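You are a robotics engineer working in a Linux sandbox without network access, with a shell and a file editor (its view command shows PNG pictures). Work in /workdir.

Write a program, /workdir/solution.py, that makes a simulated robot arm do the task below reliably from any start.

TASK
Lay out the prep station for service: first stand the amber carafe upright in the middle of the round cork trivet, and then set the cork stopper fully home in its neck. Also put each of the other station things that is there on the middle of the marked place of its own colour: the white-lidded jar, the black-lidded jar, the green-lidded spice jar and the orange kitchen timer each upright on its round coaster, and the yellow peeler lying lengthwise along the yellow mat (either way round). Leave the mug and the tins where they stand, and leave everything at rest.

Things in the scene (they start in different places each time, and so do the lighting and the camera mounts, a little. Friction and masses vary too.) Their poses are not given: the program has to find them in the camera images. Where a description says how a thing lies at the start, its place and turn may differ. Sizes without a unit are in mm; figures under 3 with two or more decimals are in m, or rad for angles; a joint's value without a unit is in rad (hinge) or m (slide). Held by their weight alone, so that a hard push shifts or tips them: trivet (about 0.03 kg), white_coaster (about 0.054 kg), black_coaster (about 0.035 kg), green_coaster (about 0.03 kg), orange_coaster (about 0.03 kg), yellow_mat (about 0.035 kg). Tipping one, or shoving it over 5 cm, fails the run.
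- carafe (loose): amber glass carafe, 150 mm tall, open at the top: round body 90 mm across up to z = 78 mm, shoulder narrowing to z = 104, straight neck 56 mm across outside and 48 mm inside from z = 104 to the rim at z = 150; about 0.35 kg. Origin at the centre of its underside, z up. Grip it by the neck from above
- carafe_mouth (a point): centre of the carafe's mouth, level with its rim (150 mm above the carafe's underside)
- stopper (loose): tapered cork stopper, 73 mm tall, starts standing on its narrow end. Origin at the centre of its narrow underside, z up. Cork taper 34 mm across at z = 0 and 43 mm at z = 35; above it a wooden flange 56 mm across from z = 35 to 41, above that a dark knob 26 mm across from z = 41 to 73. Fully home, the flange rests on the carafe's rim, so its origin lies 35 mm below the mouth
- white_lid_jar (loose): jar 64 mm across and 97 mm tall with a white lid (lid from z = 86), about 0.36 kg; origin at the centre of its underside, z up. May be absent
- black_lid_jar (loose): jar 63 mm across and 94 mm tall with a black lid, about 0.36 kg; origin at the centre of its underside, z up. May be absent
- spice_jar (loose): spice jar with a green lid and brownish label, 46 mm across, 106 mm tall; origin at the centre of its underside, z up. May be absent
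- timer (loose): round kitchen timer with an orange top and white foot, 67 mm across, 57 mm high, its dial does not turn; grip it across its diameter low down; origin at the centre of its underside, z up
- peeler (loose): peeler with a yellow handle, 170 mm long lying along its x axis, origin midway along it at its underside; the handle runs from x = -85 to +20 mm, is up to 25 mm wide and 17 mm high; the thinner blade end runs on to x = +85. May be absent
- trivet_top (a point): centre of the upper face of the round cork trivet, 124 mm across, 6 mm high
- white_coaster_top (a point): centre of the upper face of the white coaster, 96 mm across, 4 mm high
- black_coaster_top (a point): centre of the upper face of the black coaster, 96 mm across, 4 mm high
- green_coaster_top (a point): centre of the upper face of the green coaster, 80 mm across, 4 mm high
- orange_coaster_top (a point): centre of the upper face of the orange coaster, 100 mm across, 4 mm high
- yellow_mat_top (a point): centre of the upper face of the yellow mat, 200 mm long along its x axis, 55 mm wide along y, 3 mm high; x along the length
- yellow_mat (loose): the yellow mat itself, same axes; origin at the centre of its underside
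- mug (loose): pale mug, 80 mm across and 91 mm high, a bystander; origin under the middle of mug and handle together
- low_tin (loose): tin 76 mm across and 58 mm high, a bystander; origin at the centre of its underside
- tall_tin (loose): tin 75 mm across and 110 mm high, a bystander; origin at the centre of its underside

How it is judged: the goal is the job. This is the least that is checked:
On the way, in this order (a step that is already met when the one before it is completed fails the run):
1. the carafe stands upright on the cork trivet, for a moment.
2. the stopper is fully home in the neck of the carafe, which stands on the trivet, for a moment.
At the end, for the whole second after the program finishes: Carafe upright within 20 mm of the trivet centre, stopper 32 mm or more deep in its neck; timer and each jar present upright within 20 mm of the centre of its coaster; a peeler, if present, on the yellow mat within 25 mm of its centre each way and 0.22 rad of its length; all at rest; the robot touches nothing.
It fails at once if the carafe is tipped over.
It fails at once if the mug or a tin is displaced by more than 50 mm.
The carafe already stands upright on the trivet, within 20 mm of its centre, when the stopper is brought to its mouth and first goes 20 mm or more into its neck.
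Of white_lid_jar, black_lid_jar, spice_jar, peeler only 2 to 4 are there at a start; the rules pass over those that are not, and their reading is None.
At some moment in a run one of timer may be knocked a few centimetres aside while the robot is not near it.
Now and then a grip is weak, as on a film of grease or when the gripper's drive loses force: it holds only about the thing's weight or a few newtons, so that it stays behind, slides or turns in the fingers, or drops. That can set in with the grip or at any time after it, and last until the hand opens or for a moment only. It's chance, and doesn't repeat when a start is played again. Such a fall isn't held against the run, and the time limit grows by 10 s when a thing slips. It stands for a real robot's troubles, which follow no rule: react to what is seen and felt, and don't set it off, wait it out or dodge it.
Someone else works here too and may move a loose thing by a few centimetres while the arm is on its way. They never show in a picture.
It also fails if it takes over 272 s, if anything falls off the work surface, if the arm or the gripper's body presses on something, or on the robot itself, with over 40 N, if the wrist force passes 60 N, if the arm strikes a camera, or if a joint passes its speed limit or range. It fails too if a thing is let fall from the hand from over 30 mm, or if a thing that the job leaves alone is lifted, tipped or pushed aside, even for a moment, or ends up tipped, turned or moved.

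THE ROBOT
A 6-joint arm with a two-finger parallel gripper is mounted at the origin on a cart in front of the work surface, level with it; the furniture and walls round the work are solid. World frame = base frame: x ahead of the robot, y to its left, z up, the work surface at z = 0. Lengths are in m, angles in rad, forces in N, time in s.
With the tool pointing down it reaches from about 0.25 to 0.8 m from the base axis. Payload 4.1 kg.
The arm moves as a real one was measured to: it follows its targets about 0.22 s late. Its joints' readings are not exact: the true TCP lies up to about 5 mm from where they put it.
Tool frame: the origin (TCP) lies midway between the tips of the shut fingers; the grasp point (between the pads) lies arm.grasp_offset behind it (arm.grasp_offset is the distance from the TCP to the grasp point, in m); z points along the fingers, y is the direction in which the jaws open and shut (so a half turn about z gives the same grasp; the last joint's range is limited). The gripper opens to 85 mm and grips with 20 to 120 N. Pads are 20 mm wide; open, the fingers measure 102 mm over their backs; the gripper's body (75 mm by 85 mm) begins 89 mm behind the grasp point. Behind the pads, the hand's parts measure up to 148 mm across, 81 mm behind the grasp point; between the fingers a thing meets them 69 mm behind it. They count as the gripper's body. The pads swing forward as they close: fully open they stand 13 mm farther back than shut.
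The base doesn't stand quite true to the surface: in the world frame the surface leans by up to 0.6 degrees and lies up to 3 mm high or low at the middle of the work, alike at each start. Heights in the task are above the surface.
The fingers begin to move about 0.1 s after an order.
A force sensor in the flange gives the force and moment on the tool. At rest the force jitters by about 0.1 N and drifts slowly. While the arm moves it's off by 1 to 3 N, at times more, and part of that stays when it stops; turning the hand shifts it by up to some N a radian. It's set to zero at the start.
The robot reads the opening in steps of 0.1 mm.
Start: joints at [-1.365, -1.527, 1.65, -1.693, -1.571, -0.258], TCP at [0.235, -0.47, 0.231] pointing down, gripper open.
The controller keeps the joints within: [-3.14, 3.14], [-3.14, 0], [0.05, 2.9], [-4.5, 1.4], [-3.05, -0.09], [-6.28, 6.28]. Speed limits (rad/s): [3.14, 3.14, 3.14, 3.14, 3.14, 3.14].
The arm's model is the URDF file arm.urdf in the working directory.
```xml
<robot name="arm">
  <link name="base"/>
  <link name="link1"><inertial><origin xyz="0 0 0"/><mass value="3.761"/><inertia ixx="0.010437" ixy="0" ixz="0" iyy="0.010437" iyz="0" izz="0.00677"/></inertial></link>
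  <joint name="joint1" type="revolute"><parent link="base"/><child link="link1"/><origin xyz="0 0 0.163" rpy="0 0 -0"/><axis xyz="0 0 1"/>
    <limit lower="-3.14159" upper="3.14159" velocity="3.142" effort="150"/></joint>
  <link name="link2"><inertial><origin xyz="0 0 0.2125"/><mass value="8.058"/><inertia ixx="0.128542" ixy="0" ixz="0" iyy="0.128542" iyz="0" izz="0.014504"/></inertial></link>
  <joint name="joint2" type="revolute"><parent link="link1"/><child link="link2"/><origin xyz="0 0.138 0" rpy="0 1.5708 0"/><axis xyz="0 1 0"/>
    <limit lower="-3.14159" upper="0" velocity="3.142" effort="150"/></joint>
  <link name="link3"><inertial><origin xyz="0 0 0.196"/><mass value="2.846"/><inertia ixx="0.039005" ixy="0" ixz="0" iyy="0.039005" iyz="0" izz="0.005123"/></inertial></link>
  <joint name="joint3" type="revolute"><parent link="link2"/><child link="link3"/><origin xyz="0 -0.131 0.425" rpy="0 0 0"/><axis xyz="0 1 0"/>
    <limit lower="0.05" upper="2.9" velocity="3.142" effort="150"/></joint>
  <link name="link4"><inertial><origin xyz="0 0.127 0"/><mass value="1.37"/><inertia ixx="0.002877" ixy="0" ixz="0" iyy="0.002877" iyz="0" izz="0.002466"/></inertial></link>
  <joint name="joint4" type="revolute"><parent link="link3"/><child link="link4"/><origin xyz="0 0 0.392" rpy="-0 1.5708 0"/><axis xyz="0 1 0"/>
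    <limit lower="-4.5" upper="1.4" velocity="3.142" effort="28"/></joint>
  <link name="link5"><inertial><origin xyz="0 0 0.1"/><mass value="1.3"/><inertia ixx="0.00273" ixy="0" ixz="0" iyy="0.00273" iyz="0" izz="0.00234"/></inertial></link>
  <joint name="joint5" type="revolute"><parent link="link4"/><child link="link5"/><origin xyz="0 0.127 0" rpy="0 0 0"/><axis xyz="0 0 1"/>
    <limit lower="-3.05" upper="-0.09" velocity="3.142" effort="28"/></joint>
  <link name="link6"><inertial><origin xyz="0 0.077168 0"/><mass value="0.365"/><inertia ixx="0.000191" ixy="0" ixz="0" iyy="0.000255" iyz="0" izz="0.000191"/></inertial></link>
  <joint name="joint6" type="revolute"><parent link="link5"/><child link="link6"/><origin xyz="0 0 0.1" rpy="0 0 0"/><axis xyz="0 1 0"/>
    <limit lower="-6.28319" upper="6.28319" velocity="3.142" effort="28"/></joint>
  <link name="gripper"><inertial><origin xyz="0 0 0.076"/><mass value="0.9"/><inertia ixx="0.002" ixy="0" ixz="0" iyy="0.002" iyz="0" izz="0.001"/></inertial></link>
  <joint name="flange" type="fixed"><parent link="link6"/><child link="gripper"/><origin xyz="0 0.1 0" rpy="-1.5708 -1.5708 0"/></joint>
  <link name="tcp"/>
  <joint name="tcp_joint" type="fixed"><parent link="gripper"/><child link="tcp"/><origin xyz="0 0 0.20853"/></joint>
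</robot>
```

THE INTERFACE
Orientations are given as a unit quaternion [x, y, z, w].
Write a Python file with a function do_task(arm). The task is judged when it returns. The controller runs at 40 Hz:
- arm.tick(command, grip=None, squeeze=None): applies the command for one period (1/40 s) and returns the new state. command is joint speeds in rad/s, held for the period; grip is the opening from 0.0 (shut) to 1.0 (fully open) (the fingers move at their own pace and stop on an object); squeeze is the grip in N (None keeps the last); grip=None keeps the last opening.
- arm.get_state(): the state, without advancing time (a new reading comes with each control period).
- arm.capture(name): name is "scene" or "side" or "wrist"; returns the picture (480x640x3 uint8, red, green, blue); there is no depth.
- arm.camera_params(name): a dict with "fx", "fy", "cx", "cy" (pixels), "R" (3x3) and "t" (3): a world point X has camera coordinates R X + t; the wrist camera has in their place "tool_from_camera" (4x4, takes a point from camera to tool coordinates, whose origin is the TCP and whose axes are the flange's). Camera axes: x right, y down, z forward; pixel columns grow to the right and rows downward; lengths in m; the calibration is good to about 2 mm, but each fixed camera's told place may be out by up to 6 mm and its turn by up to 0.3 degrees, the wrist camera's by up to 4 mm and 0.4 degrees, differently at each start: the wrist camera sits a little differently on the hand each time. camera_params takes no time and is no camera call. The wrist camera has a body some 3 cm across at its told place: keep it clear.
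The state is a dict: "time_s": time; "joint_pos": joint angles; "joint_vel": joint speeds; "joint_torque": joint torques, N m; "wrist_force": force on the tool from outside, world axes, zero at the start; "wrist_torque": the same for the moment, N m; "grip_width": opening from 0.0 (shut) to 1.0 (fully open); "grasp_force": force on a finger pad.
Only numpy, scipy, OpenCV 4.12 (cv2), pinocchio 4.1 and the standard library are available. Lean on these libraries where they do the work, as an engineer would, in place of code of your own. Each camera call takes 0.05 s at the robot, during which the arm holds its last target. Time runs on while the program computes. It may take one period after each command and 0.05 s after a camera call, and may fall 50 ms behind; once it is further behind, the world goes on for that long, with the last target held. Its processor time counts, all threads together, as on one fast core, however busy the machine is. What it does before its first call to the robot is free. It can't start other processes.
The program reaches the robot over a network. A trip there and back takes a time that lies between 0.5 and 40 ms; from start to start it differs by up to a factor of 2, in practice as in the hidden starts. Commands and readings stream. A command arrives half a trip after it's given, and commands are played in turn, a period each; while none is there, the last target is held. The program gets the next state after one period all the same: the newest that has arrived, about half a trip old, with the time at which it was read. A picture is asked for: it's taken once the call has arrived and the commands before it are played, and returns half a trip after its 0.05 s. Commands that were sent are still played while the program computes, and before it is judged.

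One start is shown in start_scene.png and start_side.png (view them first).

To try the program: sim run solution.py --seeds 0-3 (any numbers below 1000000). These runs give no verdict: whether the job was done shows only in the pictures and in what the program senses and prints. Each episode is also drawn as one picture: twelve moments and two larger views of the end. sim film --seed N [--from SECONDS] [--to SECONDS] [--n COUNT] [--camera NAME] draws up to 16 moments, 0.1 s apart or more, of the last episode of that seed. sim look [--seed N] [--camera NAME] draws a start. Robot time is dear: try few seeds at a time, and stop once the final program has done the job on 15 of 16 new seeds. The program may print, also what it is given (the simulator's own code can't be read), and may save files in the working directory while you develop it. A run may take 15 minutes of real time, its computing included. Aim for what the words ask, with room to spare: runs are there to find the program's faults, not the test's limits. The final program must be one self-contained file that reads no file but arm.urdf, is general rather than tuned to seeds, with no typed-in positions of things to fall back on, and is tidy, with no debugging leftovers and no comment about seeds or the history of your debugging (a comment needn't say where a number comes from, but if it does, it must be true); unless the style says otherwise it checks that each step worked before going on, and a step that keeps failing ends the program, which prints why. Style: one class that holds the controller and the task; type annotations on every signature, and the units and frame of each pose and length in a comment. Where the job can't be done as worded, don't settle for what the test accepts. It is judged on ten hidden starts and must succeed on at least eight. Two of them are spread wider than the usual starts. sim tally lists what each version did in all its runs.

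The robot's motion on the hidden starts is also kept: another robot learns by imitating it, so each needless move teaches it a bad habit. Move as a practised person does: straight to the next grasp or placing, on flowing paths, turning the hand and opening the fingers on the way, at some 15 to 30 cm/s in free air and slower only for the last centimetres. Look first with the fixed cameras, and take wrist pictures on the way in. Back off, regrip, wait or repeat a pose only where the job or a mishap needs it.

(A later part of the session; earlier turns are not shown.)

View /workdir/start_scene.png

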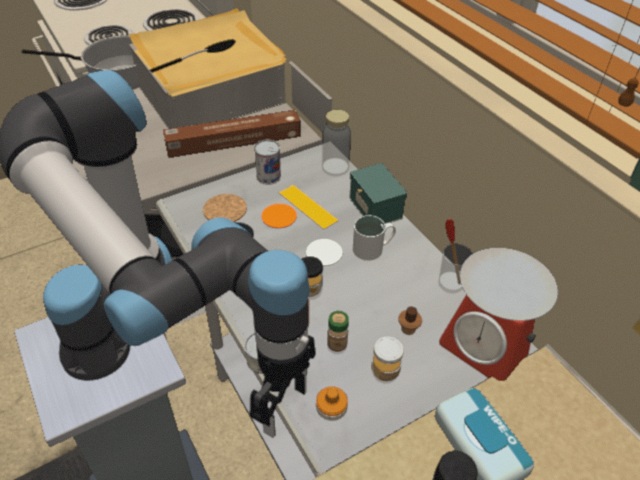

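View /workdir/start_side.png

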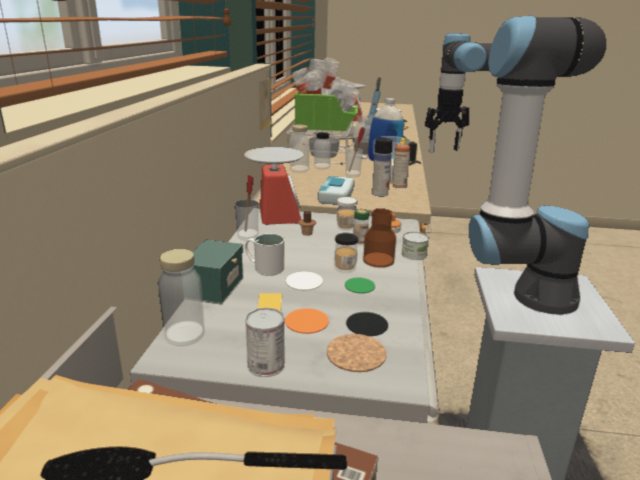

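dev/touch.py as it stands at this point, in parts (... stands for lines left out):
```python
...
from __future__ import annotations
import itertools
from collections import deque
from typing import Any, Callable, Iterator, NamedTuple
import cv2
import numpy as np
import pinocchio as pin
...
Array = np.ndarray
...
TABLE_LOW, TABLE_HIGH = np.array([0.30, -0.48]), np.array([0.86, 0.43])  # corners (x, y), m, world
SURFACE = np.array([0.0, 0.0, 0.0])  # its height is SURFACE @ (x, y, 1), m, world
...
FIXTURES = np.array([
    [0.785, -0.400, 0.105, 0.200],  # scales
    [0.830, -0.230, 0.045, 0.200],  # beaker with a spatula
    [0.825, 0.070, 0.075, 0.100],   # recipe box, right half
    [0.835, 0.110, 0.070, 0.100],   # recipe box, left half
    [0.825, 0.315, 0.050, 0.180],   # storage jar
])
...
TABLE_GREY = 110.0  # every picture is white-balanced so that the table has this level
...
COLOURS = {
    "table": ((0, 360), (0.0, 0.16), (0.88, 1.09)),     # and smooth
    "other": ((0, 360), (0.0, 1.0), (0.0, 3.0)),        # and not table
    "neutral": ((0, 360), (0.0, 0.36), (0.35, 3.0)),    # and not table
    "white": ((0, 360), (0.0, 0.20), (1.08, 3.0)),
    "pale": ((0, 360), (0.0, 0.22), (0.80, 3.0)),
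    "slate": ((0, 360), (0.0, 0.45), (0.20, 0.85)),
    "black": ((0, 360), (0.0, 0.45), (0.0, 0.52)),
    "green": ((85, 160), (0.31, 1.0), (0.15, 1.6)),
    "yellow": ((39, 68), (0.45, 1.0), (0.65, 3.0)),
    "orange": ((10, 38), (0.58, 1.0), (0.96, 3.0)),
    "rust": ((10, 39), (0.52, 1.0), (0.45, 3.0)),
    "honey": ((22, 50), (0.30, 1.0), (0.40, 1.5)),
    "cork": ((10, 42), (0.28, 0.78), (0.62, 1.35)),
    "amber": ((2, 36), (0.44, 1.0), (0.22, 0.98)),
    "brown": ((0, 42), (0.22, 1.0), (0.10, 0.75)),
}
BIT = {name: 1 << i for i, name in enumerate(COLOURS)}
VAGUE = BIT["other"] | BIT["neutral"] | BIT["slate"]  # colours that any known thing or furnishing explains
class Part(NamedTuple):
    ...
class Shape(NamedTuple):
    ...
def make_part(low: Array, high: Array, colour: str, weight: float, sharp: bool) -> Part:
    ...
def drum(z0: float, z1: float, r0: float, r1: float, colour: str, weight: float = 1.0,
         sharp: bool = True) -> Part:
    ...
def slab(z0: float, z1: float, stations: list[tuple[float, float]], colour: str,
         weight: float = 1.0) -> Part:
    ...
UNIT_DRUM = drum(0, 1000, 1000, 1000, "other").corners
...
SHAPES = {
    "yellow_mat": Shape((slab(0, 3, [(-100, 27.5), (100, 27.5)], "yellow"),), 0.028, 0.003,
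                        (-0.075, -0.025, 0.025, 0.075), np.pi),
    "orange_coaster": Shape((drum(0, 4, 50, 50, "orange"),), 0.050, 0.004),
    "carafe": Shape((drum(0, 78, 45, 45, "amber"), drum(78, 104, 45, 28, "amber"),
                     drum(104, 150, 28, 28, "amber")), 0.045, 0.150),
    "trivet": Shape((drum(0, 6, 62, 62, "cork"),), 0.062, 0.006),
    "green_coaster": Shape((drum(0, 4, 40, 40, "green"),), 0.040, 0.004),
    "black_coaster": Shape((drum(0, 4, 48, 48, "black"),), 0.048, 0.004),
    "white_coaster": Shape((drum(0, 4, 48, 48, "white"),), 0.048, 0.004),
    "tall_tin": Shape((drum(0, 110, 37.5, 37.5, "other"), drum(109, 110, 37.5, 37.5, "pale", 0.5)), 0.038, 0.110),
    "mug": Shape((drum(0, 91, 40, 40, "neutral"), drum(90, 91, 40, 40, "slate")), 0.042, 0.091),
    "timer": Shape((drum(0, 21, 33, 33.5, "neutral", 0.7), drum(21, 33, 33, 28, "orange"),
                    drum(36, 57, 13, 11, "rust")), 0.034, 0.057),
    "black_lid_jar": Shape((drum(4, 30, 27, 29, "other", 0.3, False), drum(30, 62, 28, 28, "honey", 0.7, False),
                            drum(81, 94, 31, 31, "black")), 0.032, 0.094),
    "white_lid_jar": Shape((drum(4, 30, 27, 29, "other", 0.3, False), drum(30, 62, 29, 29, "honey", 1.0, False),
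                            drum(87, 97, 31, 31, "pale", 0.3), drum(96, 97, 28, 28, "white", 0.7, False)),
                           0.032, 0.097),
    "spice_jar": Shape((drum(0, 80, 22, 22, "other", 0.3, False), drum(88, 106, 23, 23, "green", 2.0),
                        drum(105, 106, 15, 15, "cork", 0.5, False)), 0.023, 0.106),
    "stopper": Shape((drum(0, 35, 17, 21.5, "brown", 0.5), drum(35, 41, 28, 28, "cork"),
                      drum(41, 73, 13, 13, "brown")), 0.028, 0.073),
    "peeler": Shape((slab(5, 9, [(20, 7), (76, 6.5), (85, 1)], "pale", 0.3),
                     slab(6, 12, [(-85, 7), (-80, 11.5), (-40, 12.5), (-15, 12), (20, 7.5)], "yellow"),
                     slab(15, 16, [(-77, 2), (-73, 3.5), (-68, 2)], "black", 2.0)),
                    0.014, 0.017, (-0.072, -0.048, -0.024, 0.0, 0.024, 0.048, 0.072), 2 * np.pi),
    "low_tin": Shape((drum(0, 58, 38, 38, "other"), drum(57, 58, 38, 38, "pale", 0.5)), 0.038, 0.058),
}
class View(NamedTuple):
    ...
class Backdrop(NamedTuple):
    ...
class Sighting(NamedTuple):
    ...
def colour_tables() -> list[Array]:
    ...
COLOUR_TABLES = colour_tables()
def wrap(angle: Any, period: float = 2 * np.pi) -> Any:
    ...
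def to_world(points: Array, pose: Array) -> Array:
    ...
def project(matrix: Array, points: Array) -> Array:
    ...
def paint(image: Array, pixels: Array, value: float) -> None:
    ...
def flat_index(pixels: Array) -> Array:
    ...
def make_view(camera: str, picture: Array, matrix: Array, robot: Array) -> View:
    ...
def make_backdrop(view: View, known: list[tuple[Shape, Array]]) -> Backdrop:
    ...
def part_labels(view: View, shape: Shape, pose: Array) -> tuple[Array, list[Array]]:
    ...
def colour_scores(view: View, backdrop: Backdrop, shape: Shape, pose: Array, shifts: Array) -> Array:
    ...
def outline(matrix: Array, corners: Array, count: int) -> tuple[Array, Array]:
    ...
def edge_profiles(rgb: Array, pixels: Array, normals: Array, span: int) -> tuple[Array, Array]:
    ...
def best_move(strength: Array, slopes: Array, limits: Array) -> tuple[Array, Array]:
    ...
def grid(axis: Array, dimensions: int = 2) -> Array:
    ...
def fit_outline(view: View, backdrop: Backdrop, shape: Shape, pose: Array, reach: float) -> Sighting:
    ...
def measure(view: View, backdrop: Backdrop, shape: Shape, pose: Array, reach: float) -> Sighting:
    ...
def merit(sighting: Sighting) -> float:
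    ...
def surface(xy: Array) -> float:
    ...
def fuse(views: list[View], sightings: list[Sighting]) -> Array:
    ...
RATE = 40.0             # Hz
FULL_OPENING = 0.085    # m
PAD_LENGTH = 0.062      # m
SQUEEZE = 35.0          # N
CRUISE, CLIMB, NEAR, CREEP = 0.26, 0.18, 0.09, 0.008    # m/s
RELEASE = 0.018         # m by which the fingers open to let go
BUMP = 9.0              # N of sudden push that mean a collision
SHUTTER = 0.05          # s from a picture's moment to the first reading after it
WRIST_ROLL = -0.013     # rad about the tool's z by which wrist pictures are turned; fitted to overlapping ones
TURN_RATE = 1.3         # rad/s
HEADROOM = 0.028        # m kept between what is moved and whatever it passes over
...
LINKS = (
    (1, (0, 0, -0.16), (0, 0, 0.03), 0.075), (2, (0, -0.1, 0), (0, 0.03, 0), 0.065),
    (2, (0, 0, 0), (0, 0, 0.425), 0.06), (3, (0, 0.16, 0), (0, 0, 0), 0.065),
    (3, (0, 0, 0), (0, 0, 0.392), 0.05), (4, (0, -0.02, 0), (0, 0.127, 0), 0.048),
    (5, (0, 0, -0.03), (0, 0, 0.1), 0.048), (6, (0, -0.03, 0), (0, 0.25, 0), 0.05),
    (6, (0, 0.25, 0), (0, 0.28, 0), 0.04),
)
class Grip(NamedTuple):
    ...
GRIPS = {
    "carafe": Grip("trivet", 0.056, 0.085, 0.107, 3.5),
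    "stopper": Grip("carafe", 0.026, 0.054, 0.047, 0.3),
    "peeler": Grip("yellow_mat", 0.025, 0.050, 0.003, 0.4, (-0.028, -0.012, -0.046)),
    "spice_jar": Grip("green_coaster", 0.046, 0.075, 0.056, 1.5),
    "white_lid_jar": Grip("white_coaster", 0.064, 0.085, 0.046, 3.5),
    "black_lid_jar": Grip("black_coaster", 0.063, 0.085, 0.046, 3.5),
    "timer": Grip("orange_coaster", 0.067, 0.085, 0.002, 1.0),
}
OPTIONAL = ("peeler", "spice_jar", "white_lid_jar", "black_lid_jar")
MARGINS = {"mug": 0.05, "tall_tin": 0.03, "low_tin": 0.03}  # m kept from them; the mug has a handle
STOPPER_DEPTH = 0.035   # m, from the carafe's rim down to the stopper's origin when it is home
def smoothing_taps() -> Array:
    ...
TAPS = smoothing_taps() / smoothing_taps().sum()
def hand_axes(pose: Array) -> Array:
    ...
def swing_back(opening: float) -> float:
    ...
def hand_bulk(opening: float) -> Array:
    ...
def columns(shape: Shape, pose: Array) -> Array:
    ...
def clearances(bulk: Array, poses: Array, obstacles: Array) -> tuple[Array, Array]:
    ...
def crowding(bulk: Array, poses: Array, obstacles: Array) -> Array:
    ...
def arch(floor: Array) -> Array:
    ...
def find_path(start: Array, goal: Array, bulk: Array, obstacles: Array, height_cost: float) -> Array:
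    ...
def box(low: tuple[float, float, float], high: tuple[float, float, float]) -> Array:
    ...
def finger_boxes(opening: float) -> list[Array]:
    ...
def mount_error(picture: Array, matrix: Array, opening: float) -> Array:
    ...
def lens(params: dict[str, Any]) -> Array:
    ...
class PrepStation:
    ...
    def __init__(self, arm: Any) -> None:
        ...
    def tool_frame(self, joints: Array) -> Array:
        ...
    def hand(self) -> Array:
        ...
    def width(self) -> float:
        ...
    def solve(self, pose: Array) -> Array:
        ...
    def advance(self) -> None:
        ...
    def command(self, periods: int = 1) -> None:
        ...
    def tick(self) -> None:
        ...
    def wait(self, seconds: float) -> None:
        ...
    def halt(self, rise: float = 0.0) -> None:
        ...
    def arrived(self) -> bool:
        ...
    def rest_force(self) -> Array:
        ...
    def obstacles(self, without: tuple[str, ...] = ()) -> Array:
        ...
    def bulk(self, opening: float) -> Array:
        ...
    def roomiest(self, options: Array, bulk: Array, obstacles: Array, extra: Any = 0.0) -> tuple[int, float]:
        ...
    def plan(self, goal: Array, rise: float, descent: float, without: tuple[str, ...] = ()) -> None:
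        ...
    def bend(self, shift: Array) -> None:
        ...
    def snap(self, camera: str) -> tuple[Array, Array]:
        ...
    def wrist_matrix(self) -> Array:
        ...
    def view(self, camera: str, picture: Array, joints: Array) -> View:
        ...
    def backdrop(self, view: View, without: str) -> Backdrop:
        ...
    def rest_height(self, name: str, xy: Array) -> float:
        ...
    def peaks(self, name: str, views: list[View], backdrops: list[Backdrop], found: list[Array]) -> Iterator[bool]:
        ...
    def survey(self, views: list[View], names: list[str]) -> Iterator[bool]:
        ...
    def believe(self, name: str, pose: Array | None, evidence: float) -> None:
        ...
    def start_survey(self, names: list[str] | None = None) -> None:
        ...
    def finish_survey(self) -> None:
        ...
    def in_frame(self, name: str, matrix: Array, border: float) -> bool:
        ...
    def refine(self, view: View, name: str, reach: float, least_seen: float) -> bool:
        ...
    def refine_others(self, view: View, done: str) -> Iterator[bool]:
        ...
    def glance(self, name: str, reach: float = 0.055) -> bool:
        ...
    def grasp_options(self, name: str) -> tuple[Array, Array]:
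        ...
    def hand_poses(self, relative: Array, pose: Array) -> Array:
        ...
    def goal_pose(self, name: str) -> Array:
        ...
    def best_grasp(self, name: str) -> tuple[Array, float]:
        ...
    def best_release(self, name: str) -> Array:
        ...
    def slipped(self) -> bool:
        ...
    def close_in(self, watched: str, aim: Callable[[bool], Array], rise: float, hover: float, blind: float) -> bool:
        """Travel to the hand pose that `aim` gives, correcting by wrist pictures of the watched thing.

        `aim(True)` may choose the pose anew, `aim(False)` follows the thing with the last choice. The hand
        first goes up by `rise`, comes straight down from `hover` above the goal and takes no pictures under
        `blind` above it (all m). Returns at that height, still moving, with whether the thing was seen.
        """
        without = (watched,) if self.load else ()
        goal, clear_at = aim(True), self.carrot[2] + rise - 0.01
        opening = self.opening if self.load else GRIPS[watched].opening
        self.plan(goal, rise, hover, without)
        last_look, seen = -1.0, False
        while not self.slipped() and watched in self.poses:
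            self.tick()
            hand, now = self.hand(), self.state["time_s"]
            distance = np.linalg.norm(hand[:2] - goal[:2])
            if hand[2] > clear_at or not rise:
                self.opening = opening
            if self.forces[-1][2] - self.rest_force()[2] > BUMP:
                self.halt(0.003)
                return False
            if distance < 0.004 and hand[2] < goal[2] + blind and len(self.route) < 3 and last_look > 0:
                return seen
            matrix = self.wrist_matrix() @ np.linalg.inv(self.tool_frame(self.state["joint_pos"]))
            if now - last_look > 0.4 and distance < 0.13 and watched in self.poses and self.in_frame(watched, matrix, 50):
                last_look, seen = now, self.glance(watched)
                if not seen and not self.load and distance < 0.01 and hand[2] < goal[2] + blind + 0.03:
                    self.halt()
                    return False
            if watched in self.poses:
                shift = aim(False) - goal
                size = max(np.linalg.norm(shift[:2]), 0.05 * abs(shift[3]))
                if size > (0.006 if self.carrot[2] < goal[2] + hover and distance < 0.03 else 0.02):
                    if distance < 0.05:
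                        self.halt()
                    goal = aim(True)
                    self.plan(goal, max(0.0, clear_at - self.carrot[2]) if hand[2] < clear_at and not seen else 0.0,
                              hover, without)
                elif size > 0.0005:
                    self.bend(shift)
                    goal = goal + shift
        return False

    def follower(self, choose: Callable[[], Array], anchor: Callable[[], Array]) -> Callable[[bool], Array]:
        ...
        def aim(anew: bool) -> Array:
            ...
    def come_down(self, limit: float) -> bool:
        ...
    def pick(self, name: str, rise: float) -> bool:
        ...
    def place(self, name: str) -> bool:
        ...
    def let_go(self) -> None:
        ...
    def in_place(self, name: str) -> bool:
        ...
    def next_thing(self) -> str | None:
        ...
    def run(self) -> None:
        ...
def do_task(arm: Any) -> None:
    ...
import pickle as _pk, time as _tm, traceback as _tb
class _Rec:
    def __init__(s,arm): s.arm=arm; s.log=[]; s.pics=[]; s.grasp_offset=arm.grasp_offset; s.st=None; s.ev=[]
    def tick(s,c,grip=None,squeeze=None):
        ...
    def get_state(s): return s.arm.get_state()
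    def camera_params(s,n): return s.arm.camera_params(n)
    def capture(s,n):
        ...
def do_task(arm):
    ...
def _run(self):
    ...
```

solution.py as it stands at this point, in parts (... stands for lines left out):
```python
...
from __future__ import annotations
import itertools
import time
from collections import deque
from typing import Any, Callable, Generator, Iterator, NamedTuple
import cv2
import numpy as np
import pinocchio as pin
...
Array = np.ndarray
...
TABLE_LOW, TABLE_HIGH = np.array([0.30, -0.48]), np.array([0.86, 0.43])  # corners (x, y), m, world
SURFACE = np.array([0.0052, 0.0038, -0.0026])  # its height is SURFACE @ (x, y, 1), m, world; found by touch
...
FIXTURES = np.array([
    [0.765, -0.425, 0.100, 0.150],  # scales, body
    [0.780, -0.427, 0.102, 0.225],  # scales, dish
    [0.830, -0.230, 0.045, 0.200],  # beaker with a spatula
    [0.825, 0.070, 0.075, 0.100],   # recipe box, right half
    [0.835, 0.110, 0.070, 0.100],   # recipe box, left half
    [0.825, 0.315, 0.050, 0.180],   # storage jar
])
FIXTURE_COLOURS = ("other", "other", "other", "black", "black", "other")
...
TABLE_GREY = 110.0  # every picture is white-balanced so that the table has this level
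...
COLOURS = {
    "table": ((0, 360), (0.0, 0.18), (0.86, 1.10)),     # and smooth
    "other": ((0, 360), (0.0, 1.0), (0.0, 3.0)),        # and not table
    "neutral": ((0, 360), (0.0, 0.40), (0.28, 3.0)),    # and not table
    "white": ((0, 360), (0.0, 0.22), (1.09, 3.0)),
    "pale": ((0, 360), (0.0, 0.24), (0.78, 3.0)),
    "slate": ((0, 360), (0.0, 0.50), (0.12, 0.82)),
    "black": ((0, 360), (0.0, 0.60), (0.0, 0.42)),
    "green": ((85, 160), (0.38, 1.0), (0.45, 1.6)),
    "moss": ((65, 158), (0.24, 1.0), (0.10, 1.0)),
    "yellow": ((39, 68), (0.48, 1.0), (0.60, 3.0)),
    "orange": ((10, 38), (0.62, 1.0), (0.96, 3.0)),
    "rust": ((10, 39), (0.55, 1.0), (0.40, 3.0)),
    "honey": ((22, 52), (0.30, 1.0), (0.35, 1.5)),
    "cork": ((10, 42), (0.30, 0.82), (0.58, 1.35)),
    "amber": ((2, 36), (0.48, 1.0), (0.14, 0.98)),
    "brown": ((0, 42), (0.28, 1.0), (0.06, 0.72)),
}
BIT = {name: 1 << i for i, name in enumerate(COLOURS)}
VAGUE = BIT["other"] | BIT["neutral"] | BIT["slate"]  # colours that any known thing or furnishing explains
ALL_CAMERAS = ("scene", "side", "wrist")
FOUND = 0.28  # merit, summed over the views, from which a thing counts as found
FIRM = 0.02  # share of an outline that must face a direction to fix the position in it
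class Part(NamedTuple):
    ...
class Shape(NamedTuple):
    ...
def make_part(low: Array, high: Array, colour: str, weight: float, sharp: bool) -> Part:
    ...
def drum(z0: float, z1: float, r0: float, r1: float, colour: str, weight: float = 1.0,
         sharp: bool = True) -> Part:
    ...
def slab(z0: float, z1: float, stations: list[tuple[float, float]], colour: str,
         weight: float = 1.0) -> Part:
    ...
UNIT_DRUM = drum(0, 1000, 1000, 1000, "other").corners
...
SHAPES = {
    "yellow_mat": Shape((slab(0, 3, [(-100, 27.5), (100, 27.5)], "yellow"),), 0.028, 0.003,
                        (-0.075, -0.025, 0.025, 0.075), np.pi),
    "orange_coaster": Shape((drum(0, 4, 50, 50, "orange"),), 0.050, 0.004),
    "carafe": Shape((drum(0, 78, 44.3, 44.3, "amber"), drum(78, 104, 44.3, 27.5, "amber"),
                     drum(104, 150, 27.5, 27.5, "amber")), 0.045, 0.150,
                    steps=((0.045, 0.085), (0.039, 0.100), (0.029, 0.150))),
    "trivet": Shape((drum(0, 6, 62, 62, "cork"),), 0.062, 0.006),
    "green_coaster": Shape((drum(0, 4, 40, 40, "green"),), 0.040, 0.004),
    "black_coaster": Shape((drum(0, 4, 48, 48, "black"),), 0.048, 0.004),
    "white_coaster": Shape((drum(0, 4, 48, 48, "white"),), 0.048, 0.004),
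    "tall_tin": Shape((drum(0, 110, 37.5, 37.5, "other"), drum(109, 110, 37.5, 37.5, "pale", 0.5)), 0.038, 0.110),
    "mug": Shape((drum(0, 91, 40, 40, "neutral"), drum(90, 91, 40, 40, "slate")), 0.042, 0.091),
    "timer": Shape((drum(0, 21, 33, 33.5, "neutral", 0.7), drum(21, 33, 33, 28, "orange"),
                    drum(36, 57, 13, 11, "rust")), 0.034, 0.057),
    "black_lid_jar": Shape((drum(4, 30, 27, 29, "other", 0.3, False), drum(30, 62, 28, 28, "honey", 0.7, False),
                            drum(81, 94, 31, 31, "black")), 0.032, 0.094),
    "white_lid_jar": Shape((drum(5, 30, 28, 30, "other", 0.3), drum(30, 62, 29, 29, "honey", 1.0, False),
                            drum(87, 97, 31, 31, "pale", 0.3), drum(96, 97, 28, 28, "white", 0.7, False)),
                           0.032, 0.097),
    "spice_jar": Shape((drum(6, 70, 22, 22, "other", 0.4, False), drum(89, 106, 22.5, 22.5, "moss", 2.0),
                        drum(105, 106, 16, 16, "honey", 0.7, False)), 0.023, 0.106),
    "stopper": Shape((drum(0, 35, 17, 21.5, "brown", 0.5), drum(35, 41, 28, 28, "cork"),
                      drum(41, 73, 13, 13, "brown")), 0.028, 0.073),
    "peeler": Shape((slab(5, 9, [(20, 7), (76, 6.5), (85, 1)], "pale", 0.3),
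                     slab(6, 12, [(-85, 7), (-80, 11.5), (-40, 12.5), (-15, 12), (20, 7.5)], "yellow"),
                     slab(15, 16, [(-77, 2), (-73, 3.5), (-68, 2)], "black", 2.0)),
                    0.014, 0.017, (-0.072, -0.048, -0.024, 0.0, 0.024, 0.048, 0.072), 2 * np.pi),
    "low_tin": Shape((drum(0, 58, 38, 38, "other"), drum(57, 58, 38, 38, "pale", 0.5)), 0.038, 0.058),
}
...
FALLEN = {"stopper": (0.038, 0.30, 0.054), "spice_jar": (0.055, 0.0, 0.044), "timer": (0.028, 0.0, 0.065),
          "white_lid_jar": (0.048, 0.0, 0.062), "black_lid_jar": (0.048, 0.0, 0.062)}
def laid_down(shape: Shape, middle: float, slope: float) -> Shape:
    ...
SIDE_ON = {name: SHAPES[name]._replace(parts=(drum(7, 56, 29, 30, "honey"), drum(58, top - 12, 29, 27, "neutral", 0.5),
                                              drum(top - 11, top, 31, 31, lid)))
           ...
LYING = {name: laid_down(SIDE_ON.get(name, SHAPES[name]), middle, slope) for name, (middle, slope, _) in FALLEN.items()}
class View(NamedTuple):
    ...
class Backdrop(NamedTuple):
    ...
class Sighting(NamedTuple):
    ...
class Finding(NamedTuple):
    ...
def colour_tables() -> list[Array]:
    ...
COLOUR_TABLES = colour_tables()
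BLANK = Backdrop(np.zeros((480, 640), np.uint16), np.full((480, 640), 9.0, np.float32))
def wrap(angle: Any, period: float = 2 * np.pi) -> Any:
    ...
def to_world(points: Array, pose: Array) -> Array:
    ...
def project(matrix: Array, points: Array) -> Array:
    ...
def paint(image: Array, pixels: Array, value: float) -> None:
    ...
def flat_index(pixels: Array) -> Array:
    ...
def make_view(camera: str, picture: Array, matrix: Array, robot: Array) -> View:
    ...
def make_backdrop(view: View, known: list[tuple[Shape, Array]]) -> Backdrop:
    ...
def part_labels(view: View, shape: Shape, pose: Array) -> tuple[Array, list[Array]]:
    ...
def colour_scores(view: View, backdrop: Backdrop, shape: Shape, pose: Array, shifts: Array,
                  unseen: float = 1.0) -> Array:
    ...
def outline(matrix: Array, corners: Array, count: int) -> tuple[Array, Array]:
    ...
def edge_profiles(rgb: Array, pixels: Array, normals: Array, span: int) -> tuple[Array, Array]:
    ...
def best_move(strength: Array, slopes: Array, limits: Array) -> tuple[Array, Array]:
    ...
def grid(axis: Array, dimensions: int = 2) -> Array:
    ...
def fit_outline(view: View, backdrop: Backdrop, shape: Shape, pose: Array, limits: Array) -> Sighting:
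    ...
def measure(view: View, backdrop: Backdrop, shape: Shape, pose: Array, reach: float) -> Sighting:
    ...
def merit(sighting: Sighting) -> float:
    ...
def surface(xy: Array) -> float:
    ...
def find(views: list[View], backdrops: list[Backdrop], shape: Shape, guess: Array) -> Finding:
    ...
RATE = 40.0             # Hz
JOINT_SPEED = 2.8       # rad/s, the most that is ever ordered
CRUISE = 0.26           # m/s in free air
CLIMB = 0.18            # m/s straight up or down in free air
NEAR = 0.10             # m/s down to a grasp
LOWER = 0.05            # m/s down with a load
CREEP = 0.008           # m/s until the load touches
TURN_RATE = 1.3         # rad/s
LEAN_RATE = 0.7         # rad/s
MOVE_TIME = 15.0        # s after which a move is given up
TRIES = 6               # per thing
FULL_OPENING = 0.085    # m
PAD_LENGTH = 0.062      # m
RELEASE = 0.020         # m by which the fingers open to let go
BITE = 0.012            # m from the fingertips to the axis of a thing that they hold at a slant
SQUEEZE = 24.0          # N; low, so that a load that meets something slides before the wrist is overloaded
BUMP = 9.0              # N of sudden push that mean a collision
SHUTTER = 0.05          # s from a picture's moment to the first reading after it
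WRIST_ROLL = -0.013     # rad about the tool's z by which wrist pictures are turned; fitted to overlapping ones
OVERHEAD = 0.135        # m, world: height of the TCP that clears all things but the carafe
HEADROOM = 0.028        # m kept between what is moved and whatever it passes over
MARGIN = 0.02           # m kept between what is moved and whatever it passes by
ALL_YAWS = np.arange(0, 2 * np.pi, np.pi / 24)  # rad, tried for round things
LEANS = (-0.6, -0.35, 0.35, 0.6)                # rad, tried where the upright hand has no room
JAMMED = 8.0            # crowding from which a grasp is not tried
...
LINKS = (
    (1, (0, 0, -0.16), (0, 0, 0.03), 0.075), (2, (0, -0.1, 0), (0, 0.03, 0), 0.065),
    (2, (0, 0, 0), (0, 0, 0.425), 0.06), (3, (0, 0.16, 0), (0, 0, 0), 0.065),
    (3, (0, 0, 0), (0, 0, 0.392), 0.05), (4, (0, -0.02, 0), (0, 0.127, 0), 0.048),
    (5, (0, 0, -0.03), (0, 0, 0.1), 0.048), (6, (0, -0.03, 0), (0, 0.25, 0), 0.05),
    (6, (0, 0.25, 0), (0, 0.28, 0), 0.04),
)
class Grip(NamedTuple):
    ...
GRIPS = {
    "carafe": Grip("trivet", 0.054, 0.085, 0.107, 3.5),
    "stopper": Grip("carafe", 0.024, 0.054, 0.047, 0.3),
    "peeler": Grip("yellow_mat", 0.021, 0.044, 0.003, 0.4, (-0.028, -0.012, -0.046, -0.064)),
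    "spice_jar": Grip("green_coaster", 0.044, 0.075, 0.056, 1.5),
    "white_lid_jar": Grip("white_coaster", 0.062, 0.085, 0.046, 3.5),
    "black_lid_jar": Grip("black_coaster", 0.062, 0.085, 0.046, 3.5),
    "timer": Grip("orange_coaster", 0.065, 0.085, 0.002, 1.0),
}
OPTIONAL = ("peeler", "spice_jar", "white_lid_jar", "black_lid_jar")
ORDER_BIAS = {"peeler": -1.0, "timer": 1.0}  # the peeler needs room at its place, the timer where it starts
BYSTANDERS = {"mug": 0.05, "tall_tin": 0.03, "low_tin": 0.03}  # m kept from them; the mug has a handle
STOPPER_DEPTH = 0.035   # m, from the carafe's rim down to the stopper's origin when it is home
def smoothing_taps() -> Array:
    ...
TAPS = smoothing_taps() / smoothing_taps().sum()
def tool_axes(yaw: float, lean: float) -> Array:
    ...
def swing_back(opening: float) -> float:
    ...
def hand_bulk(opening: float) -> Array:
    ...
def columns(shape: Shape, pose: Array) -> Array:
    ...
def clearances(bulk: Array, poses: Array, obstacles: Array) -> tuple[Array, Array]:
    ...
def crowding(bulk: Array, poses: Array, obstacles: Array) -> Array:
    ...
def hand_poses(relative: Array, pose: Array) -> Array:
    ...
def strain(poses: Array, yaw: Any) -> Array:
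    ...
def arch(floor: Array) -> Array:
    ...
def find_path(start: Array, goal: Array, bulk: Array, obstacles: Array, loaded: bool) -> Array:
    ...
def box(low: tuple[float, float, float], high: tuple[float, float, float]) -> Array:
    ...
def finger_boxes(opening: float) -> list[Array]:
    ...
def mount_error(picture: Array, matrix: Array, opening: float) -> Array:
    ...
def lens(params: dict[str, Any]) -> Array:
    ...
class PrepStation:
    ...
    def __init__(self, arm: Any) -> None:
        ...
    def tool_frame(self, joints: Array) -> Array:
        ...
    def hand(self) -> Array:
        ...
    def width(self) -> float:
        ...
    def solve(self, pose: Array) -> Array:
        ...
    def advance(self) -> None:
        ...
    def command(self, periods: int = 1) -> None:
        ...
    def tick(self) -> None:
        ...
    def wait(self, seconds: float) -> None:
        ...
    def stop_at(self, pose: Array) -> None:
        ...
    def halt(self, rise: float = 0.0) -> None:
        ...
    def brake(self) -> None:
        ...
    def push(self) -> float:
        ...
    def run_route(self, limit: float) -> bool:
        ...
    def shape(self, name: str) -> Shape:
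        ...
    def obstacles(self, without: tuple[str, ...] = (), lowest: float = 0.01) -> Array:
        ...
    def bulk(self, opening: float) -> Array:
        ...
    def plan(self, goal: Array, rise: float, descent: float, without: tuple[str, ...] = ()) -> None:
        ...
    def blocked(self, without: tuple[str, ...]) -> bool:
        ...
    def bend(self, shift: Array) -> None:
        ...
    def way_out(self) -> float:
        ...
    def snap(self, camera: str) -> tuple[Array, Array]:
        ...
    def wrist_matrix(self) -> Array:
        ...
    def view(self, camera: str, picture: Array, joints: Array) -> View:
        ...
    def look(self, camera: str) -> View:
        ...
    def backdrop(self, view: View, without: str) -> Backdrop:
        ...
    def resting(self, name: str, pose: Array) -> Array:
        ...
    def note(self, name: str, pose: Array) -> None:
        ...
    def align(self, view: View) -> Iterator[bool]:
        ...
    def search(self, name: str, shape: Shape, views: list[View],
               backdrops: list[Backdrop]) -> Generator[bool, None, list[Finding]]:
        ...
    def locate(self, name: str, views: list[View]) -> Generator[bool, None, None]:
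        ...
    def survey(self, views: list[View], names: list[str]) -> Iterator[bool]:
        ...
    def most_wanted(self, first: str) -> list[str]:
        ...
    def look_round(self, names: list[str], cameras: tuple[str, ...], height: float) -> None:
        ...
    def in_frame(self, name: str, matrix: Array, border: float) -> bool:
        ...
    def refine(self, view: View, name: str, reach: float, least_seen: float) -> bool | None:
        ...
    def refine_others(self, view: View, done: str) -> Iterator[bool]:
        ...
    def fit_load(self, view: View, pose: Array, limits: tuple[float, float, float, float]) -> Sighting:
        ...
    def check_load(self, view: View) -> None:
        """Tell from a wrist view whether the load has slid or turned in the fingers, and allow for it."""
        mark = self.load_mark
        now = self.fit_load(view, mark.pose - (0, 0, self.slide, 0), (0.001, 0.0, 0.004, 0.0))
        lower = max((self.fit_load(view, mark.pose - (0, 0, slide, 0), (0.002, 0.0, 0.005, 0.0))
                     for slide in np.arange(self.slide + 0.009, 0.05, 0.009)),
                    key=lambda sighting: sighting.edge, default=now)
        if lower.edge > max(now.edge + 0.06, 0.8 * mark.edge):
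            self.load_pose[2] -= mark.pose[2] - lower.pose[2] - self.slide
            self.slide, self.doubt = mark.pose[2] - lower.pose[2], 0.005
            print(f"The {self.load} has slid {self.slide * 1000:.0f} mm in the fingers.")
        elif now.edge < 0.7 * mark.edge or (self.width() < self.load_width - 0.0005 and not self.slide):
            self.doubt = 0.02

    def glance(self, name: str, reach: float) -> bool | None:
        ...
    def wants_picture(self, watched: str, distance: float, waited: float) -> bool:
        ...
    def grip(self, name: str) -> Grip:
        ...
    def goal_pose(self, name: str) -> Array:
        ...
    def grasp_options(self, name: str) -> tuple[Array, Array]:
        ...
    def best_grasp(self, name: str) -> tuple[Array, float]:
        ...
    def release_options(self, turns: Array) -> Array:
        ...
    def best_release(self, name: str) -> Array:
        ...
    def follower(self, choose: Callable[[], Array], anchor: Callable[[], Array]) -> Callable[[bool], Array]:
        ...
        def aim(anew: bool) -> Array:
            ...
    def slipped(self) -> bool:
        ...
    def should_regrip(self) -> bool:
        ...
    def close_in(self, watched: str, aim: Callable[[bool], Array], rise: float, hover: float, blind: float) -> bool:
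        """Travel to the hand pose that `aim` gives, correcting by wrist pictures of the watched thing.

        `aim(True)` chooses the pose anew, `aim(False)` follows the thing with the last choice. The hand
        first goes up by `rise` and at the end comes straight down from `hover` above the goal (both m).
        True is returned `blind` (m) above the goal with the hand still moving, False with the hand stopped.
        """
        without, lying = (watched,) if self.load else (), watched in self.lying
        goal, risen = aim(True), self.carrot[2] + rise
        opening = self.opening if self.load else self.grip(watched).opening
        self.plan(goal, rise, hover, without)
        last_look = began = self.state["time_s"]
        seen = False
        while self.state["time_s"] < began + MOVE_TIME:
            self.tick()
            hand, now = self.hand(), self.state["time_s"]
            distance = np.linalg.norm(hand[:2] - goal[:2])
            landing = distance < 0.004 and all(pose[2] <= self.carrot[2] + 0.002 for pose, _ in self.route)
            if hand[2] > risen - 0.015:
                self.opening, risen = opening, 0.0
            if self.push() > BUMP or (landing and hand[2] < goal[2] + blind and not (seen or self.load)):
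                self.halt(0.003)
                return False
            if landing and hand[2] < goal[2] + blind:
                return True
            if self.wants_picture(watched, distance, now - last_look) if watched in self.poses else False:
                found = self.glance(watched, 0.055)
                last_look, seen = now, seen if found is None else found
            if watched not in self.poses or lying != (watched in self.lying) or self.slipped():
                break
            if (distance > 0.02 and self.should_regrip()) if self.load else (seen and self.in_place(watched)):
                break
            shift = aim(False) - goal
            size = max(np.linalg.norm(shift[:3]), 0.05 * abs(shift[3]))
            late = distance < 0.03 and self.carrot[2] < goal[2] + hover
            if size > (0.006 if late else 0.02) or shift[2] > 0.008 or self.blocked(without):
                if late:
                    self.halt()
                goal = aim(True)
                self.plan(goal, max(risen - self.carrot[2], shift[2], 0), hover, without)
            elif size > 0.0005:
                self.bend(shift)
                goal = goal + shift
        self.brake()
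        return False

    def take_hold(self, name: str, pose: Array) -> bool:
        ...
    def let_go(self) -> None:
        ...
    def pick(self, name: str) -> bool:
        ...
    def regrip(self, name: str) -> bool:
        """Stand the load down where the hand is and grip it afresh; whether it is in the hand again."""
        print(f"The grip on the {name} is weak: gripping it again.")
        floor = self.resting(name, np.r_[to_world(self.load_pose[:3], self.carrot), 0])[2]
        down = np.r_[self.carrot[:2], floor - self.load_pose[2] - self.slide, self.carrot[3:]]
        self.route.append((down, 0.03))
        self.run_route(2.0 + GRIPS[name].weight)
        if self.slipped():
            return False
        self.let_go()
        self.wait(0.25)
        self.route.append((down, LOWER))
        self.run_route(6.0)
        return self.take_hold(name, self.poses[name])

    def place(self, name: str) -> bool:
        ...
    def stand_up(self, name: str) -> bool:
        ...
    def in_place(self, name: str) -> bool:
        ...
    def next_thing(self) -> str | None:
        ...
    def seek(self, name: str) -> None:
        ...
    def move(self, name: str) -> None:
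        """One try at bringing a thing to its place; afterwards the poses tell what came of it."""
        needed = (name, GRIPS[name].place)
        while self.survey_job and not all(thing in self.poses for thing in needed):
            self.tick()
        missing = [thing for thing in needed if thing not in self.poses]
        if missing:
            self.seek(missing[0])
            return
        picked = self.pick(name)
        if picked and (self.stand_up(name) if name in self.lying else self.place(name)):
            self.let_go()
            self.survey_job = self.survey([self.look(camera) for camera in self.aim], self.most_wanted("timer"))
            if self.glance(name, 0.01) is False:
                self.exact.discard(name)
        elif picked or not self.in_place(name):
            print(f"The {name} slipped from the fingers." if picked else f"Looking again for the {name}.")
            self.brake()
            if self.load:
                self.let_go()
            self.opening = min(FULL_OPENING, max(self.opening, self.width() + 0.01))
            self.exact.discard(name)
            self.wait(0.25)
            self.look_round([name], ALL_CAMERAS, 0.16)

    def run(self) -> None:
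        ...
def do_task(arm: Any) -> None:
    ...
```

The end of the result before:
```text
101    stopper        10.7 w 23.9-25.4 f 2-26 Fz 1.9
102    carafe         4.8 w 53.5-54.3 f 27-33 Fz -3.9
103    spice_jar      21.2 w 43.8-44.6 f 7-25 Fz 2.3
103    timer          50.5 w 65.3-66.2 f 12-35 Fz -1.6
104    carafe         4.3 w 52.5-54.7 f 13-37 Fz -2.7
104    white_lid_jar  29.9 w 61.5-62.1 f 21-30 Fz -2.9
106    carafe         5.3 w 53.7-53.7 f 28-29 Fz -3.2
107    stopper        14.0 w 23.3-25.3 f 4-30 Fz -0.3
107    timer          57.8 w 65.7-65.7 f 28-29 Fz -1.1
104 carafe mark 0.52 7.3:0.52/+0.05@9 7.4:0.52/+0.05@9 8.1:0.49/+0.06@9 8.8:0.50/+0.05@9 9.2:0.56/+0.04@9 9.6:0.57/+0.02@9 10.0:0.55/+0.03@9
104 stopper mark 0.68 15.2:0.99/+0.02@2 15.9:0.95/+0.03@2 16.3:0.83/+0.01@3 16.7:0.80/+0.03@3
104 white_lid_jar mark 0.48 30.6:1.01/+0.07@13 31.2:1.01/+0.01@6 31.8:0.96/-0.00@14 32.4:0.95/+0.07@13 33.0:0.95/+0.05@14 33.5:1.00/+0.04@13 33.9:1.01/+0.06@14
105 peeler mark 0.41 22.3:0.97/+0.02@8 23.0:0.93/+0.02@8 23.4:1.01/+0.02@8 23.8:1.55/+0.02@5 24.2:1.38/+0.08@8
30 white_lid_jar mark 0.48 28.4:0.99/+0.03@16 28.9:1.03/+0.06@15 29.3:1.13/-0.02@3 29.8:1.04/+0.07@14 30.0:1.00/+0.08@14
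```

```bash
cd /workdir && python - <<'P'
p='/workdir/dev/p3_task.py'; s=open(p).read()
def rep(a,b):
    global s
    assert s.count(a)==1,a
    s=s.replace(a,b)
rep('''        mark = self.load_mark
''','''        mark, most = self.load_mark, SHAPES[self.load].height - GRIPS[self.load].height - 0.006
''')
rep("np.arange(self.slide + 0.009, 0.05, 0.009)","np.arange(self.slide + 0.009, most, 0.009)")
rep('''            size = max(np.linalg.norm(shift[:3]), 0.05 * abs(shift[3]))
            late = distance < 0.03 and self.carrot[2] < goal[2] + hover
            if size > (0.006 if late else 0.02) or shift[2] > 0.008 or self.blocked(without):
''','''            size = max(np.linalg.norm(shift[:2]), 0.05 * abs(shift[3]))
            late = distance < 0.03 and self.carrot[2] < goal[2] + hover
            if late and size < 0.006 and shift[2] > 0.004:  # the load hangs lower than it did: stop higher
                goal = goal + shift
                if self.carrot[2] < goal[2]:
                    self.halt()
                self.route = deque([(goal, LOWER)])
            elif size > (0.006 if late else 0.02) or abs(shift[2]) > 0.008 or self.blocked(without):
''')
rep("            elif size > 0.0005:\n","            elif max(size, abs(shift[2])) > 0.0005:\n")
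rep('''        self.route.append((down, 0.03))
''','''        self.route.append((down, 2 * CREEP))
''')
rep('''        self.wait(0.25)
        self.route.append((down, LOWER))
''','''        noted = self.poses[name]
        self.wait(0.15)
        self.glance(name, 0.01)
        self.route.append((down + np.r_[self.poses[name][:2] - noted[:2], 0, 0, 0], LOWER))
''')
open(p,'w').write(s)
P
cat dev/p1_vision.py dev/p2_robot.py dev/p3_task.py > solution.py;  awk 'length>120{print FILENAME": "FNR": "length}' solution.py; sed -n '/def check_load/,/def glance/p;/def close_in/,/def take_hold/p;/def regrip/,/def stand_up/p' solution.py
```

```text
    def check_load(self, view: View) -> None:
        """Tell from a wrist view whether the load has slid or turned in the fingers, and allow for it."""
        mark, most = self.load_mark, SHAPES[self.load].height - GRIPS[self.load].height - 0.006
        now = self.fit_load(view, mark.pose - (0, 0, self.slide, 0), (0.001, 0.0, 0.004, 0.0))
        lower = max((self.fit_load(view, mark.pose - (0, 0, slide, 0), (0.002, 0.0, 0.005, 0.0))
                     for slide in np.arange(self.slide + 0.009, most, 0.009)),
                    key=lambda sighting: sighting.edge, default=now)
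        if lower.edge > max(now.edge + 0.06, 0.8 * mark.edge):
            self.load_pose[2] -= mark.pose[2] - lower.pose[2] - self.slide
            self.slide, self.doubt = mark.pose[2] - lower.pose[2], 0.005
            print(f"The {self.load} has slid {self.slide * 1000:.0f} mm in the fingers.")
        elif now.edge < 0.7 * mark.edge or (self.width() < self.load_width - 0.0005 and not self.slide):
            self.doubt = 0.02

    def glance(self, name: str, reach: float) -> bool | None:
    def close_in(self, watched: str, aim: Callable[[bool], Array], rise: float, hover: float, blind: float) -> bool:
        """Travel to the hand pose that `aim` gives, correcting by wrist pictures of the watched thing.

        `aim(True)` chooses the pose anew, `aim(False)` follows the thing with the last choice. The hand
        first goes up by `rise` and at the end comes straight down from `hover` above the goal (both m).
        True is returned `blind` (m) above the goal with the hand still moving, False with the hand stopped.
        """
        without, lying = (watched,) if self.load else (), watched in self.lying
        goal, risen = aim(True), self.carrot[2] + rise
        opening = self.opening if self.load else self.grip(watched).opening
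        self.plan(goal, rise, hover, without)
        last_look = began = self.state["time_s"]
        seen = False
        while self.state["time_s"] < began + MOVE_TIME:
            self.tick()
            hand, now = self.hand(), self.state["time_s"]
            distance = np.linalg.norm(hand[:2] - goal[:2])
            landing = distance < 0.004 and all(pose[2] <= self.carrot[2] + 0.002 for pose, _ in self.route)
            if hand[2] > risen - 0.015:
                self.opening, risen = opening, 0.0
            if self.push() > BUMP or (landing and hand[2] < goal[2] + blind and not (seen or self.load)):
                self.halt(0.003)
                return False
            if landing and hand[2] < goal[2] + blind:
                return True
            if self.wants_picture(watched, distance, now - last_look) if watched in self.poses else False:
                found = self.glance(watched, 0.055)
                last_look, seen = now, seen if found is None else found
            if watched not in self.poses or lying != (watched in self.lying) or self.slipped():
                break
            if (distance > 0.02 and self.should_regrip()) if self.load else (seen and self.in_place(watched)):
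                break
            shift = aim(False) - goal
            size = max(np.linalg.norm(shift[:2]), 0.05 * abs(shift[3]))
            late = distance < 0.03 and self.carrot[2] < goal[2] + hover
            if late and size < 0.006 and shift[2] > 0.004:  # the load hangs lower than it did: stop higher
                goal = goal + shift
                if self.carrot[2] < goal[2]:
                    self.halt()
                self.route = deque([(goal, LOWER)])
            elif size > (0.006 if late else 0.02) or abs(shift[2]) > 0.008 or self.blocked(without):
                if late:
                    self.halt()
                goal = aim(True)
                self.plan(goal, max(risen - self.carrot[2], shift[2], 0), hover, without)
            elif max(size, abs(shift[2])) > 0.0005:
                self.bend(shift)
                goal = goal + shift
        self.brake()
        return False

    def take_hold(self, name: str, pose: Array) -> bool:
    def regrip(self, name: str) -> bool:
        """Stand the load down where the hand is and grip it afresh; whether it is in the hand again."""
        print(f"The grip on the {name} is weak: gripping it again.")
        floor = self.resting(name, np.r_[to_world(self.load_pose[:3], self.carrot), 0])[2]
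        down = np.r_[self.carrot[:2], floor - self.load_pose[2] - self.slide, self.carrot[3:]]
        self.route.append((down, 2 * CREEP))
        self.run_route(2.0 + GRIPS[name].weight)
        if self.slipped():
            return False
        self.let_go()
        noted = self.poses[name]
        self.wait(0.15)
        self.glance(name, 0.01)
        self.route.append((down + np.r_[self.poses[name][:2] - noted[:2], 0, 0, 0], LOWER))
        self.run_route(6.0)
        return self.take_hold(name, self.poses[name])

    def place(self, name: str) -> bool:
        """Carry the load to its place and lower it until it stands; whether it is there, still held."""
        grip, depth = GRIPS[name], STOPPER_DEPTH * (name == "stopper")
        aim = self.follower(lambda: self.best_release(name),
                            lambda: self.goal_pose(name) + (0, 0, 0.003 + self.slide + self.doubt, 0))
        for _ in range(4):
            if grip.place not in self.poses:
                self.look_round([grip.place], ALL_CAMERAS, 0.0)
            elif self.close_in(grip.place, aim, 0.028, depth + 0.026, depth + 0.012):
                short = aim(False)
                self.route.append((short - (0, 0, 0.013 + self.doubt, 0, 0), CREEP))
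                self.run_route(2.0 + 0.6 * grip.weight)
                if self.slipped():
                    return False
                if self.hand()[2] < short[2] + 0.004:
                    return True
                self.check_load(self.look("wrist"))
                if grip.place in self.poses and self.hand()[2] < aim(False)[2] + 0.004:
                    return True
                print(f"The {name} met something above its place.")
            elif self.slipped() or (self.should_regrip() and not self.regrip(name)):
                return False
            else:
                self.check_load(self.look("wrist"))
        raise RuntimeError(f"the {name} cannot be brought down on the {grip.place}")

    def stand_up(self, name: str) -> bool:
```

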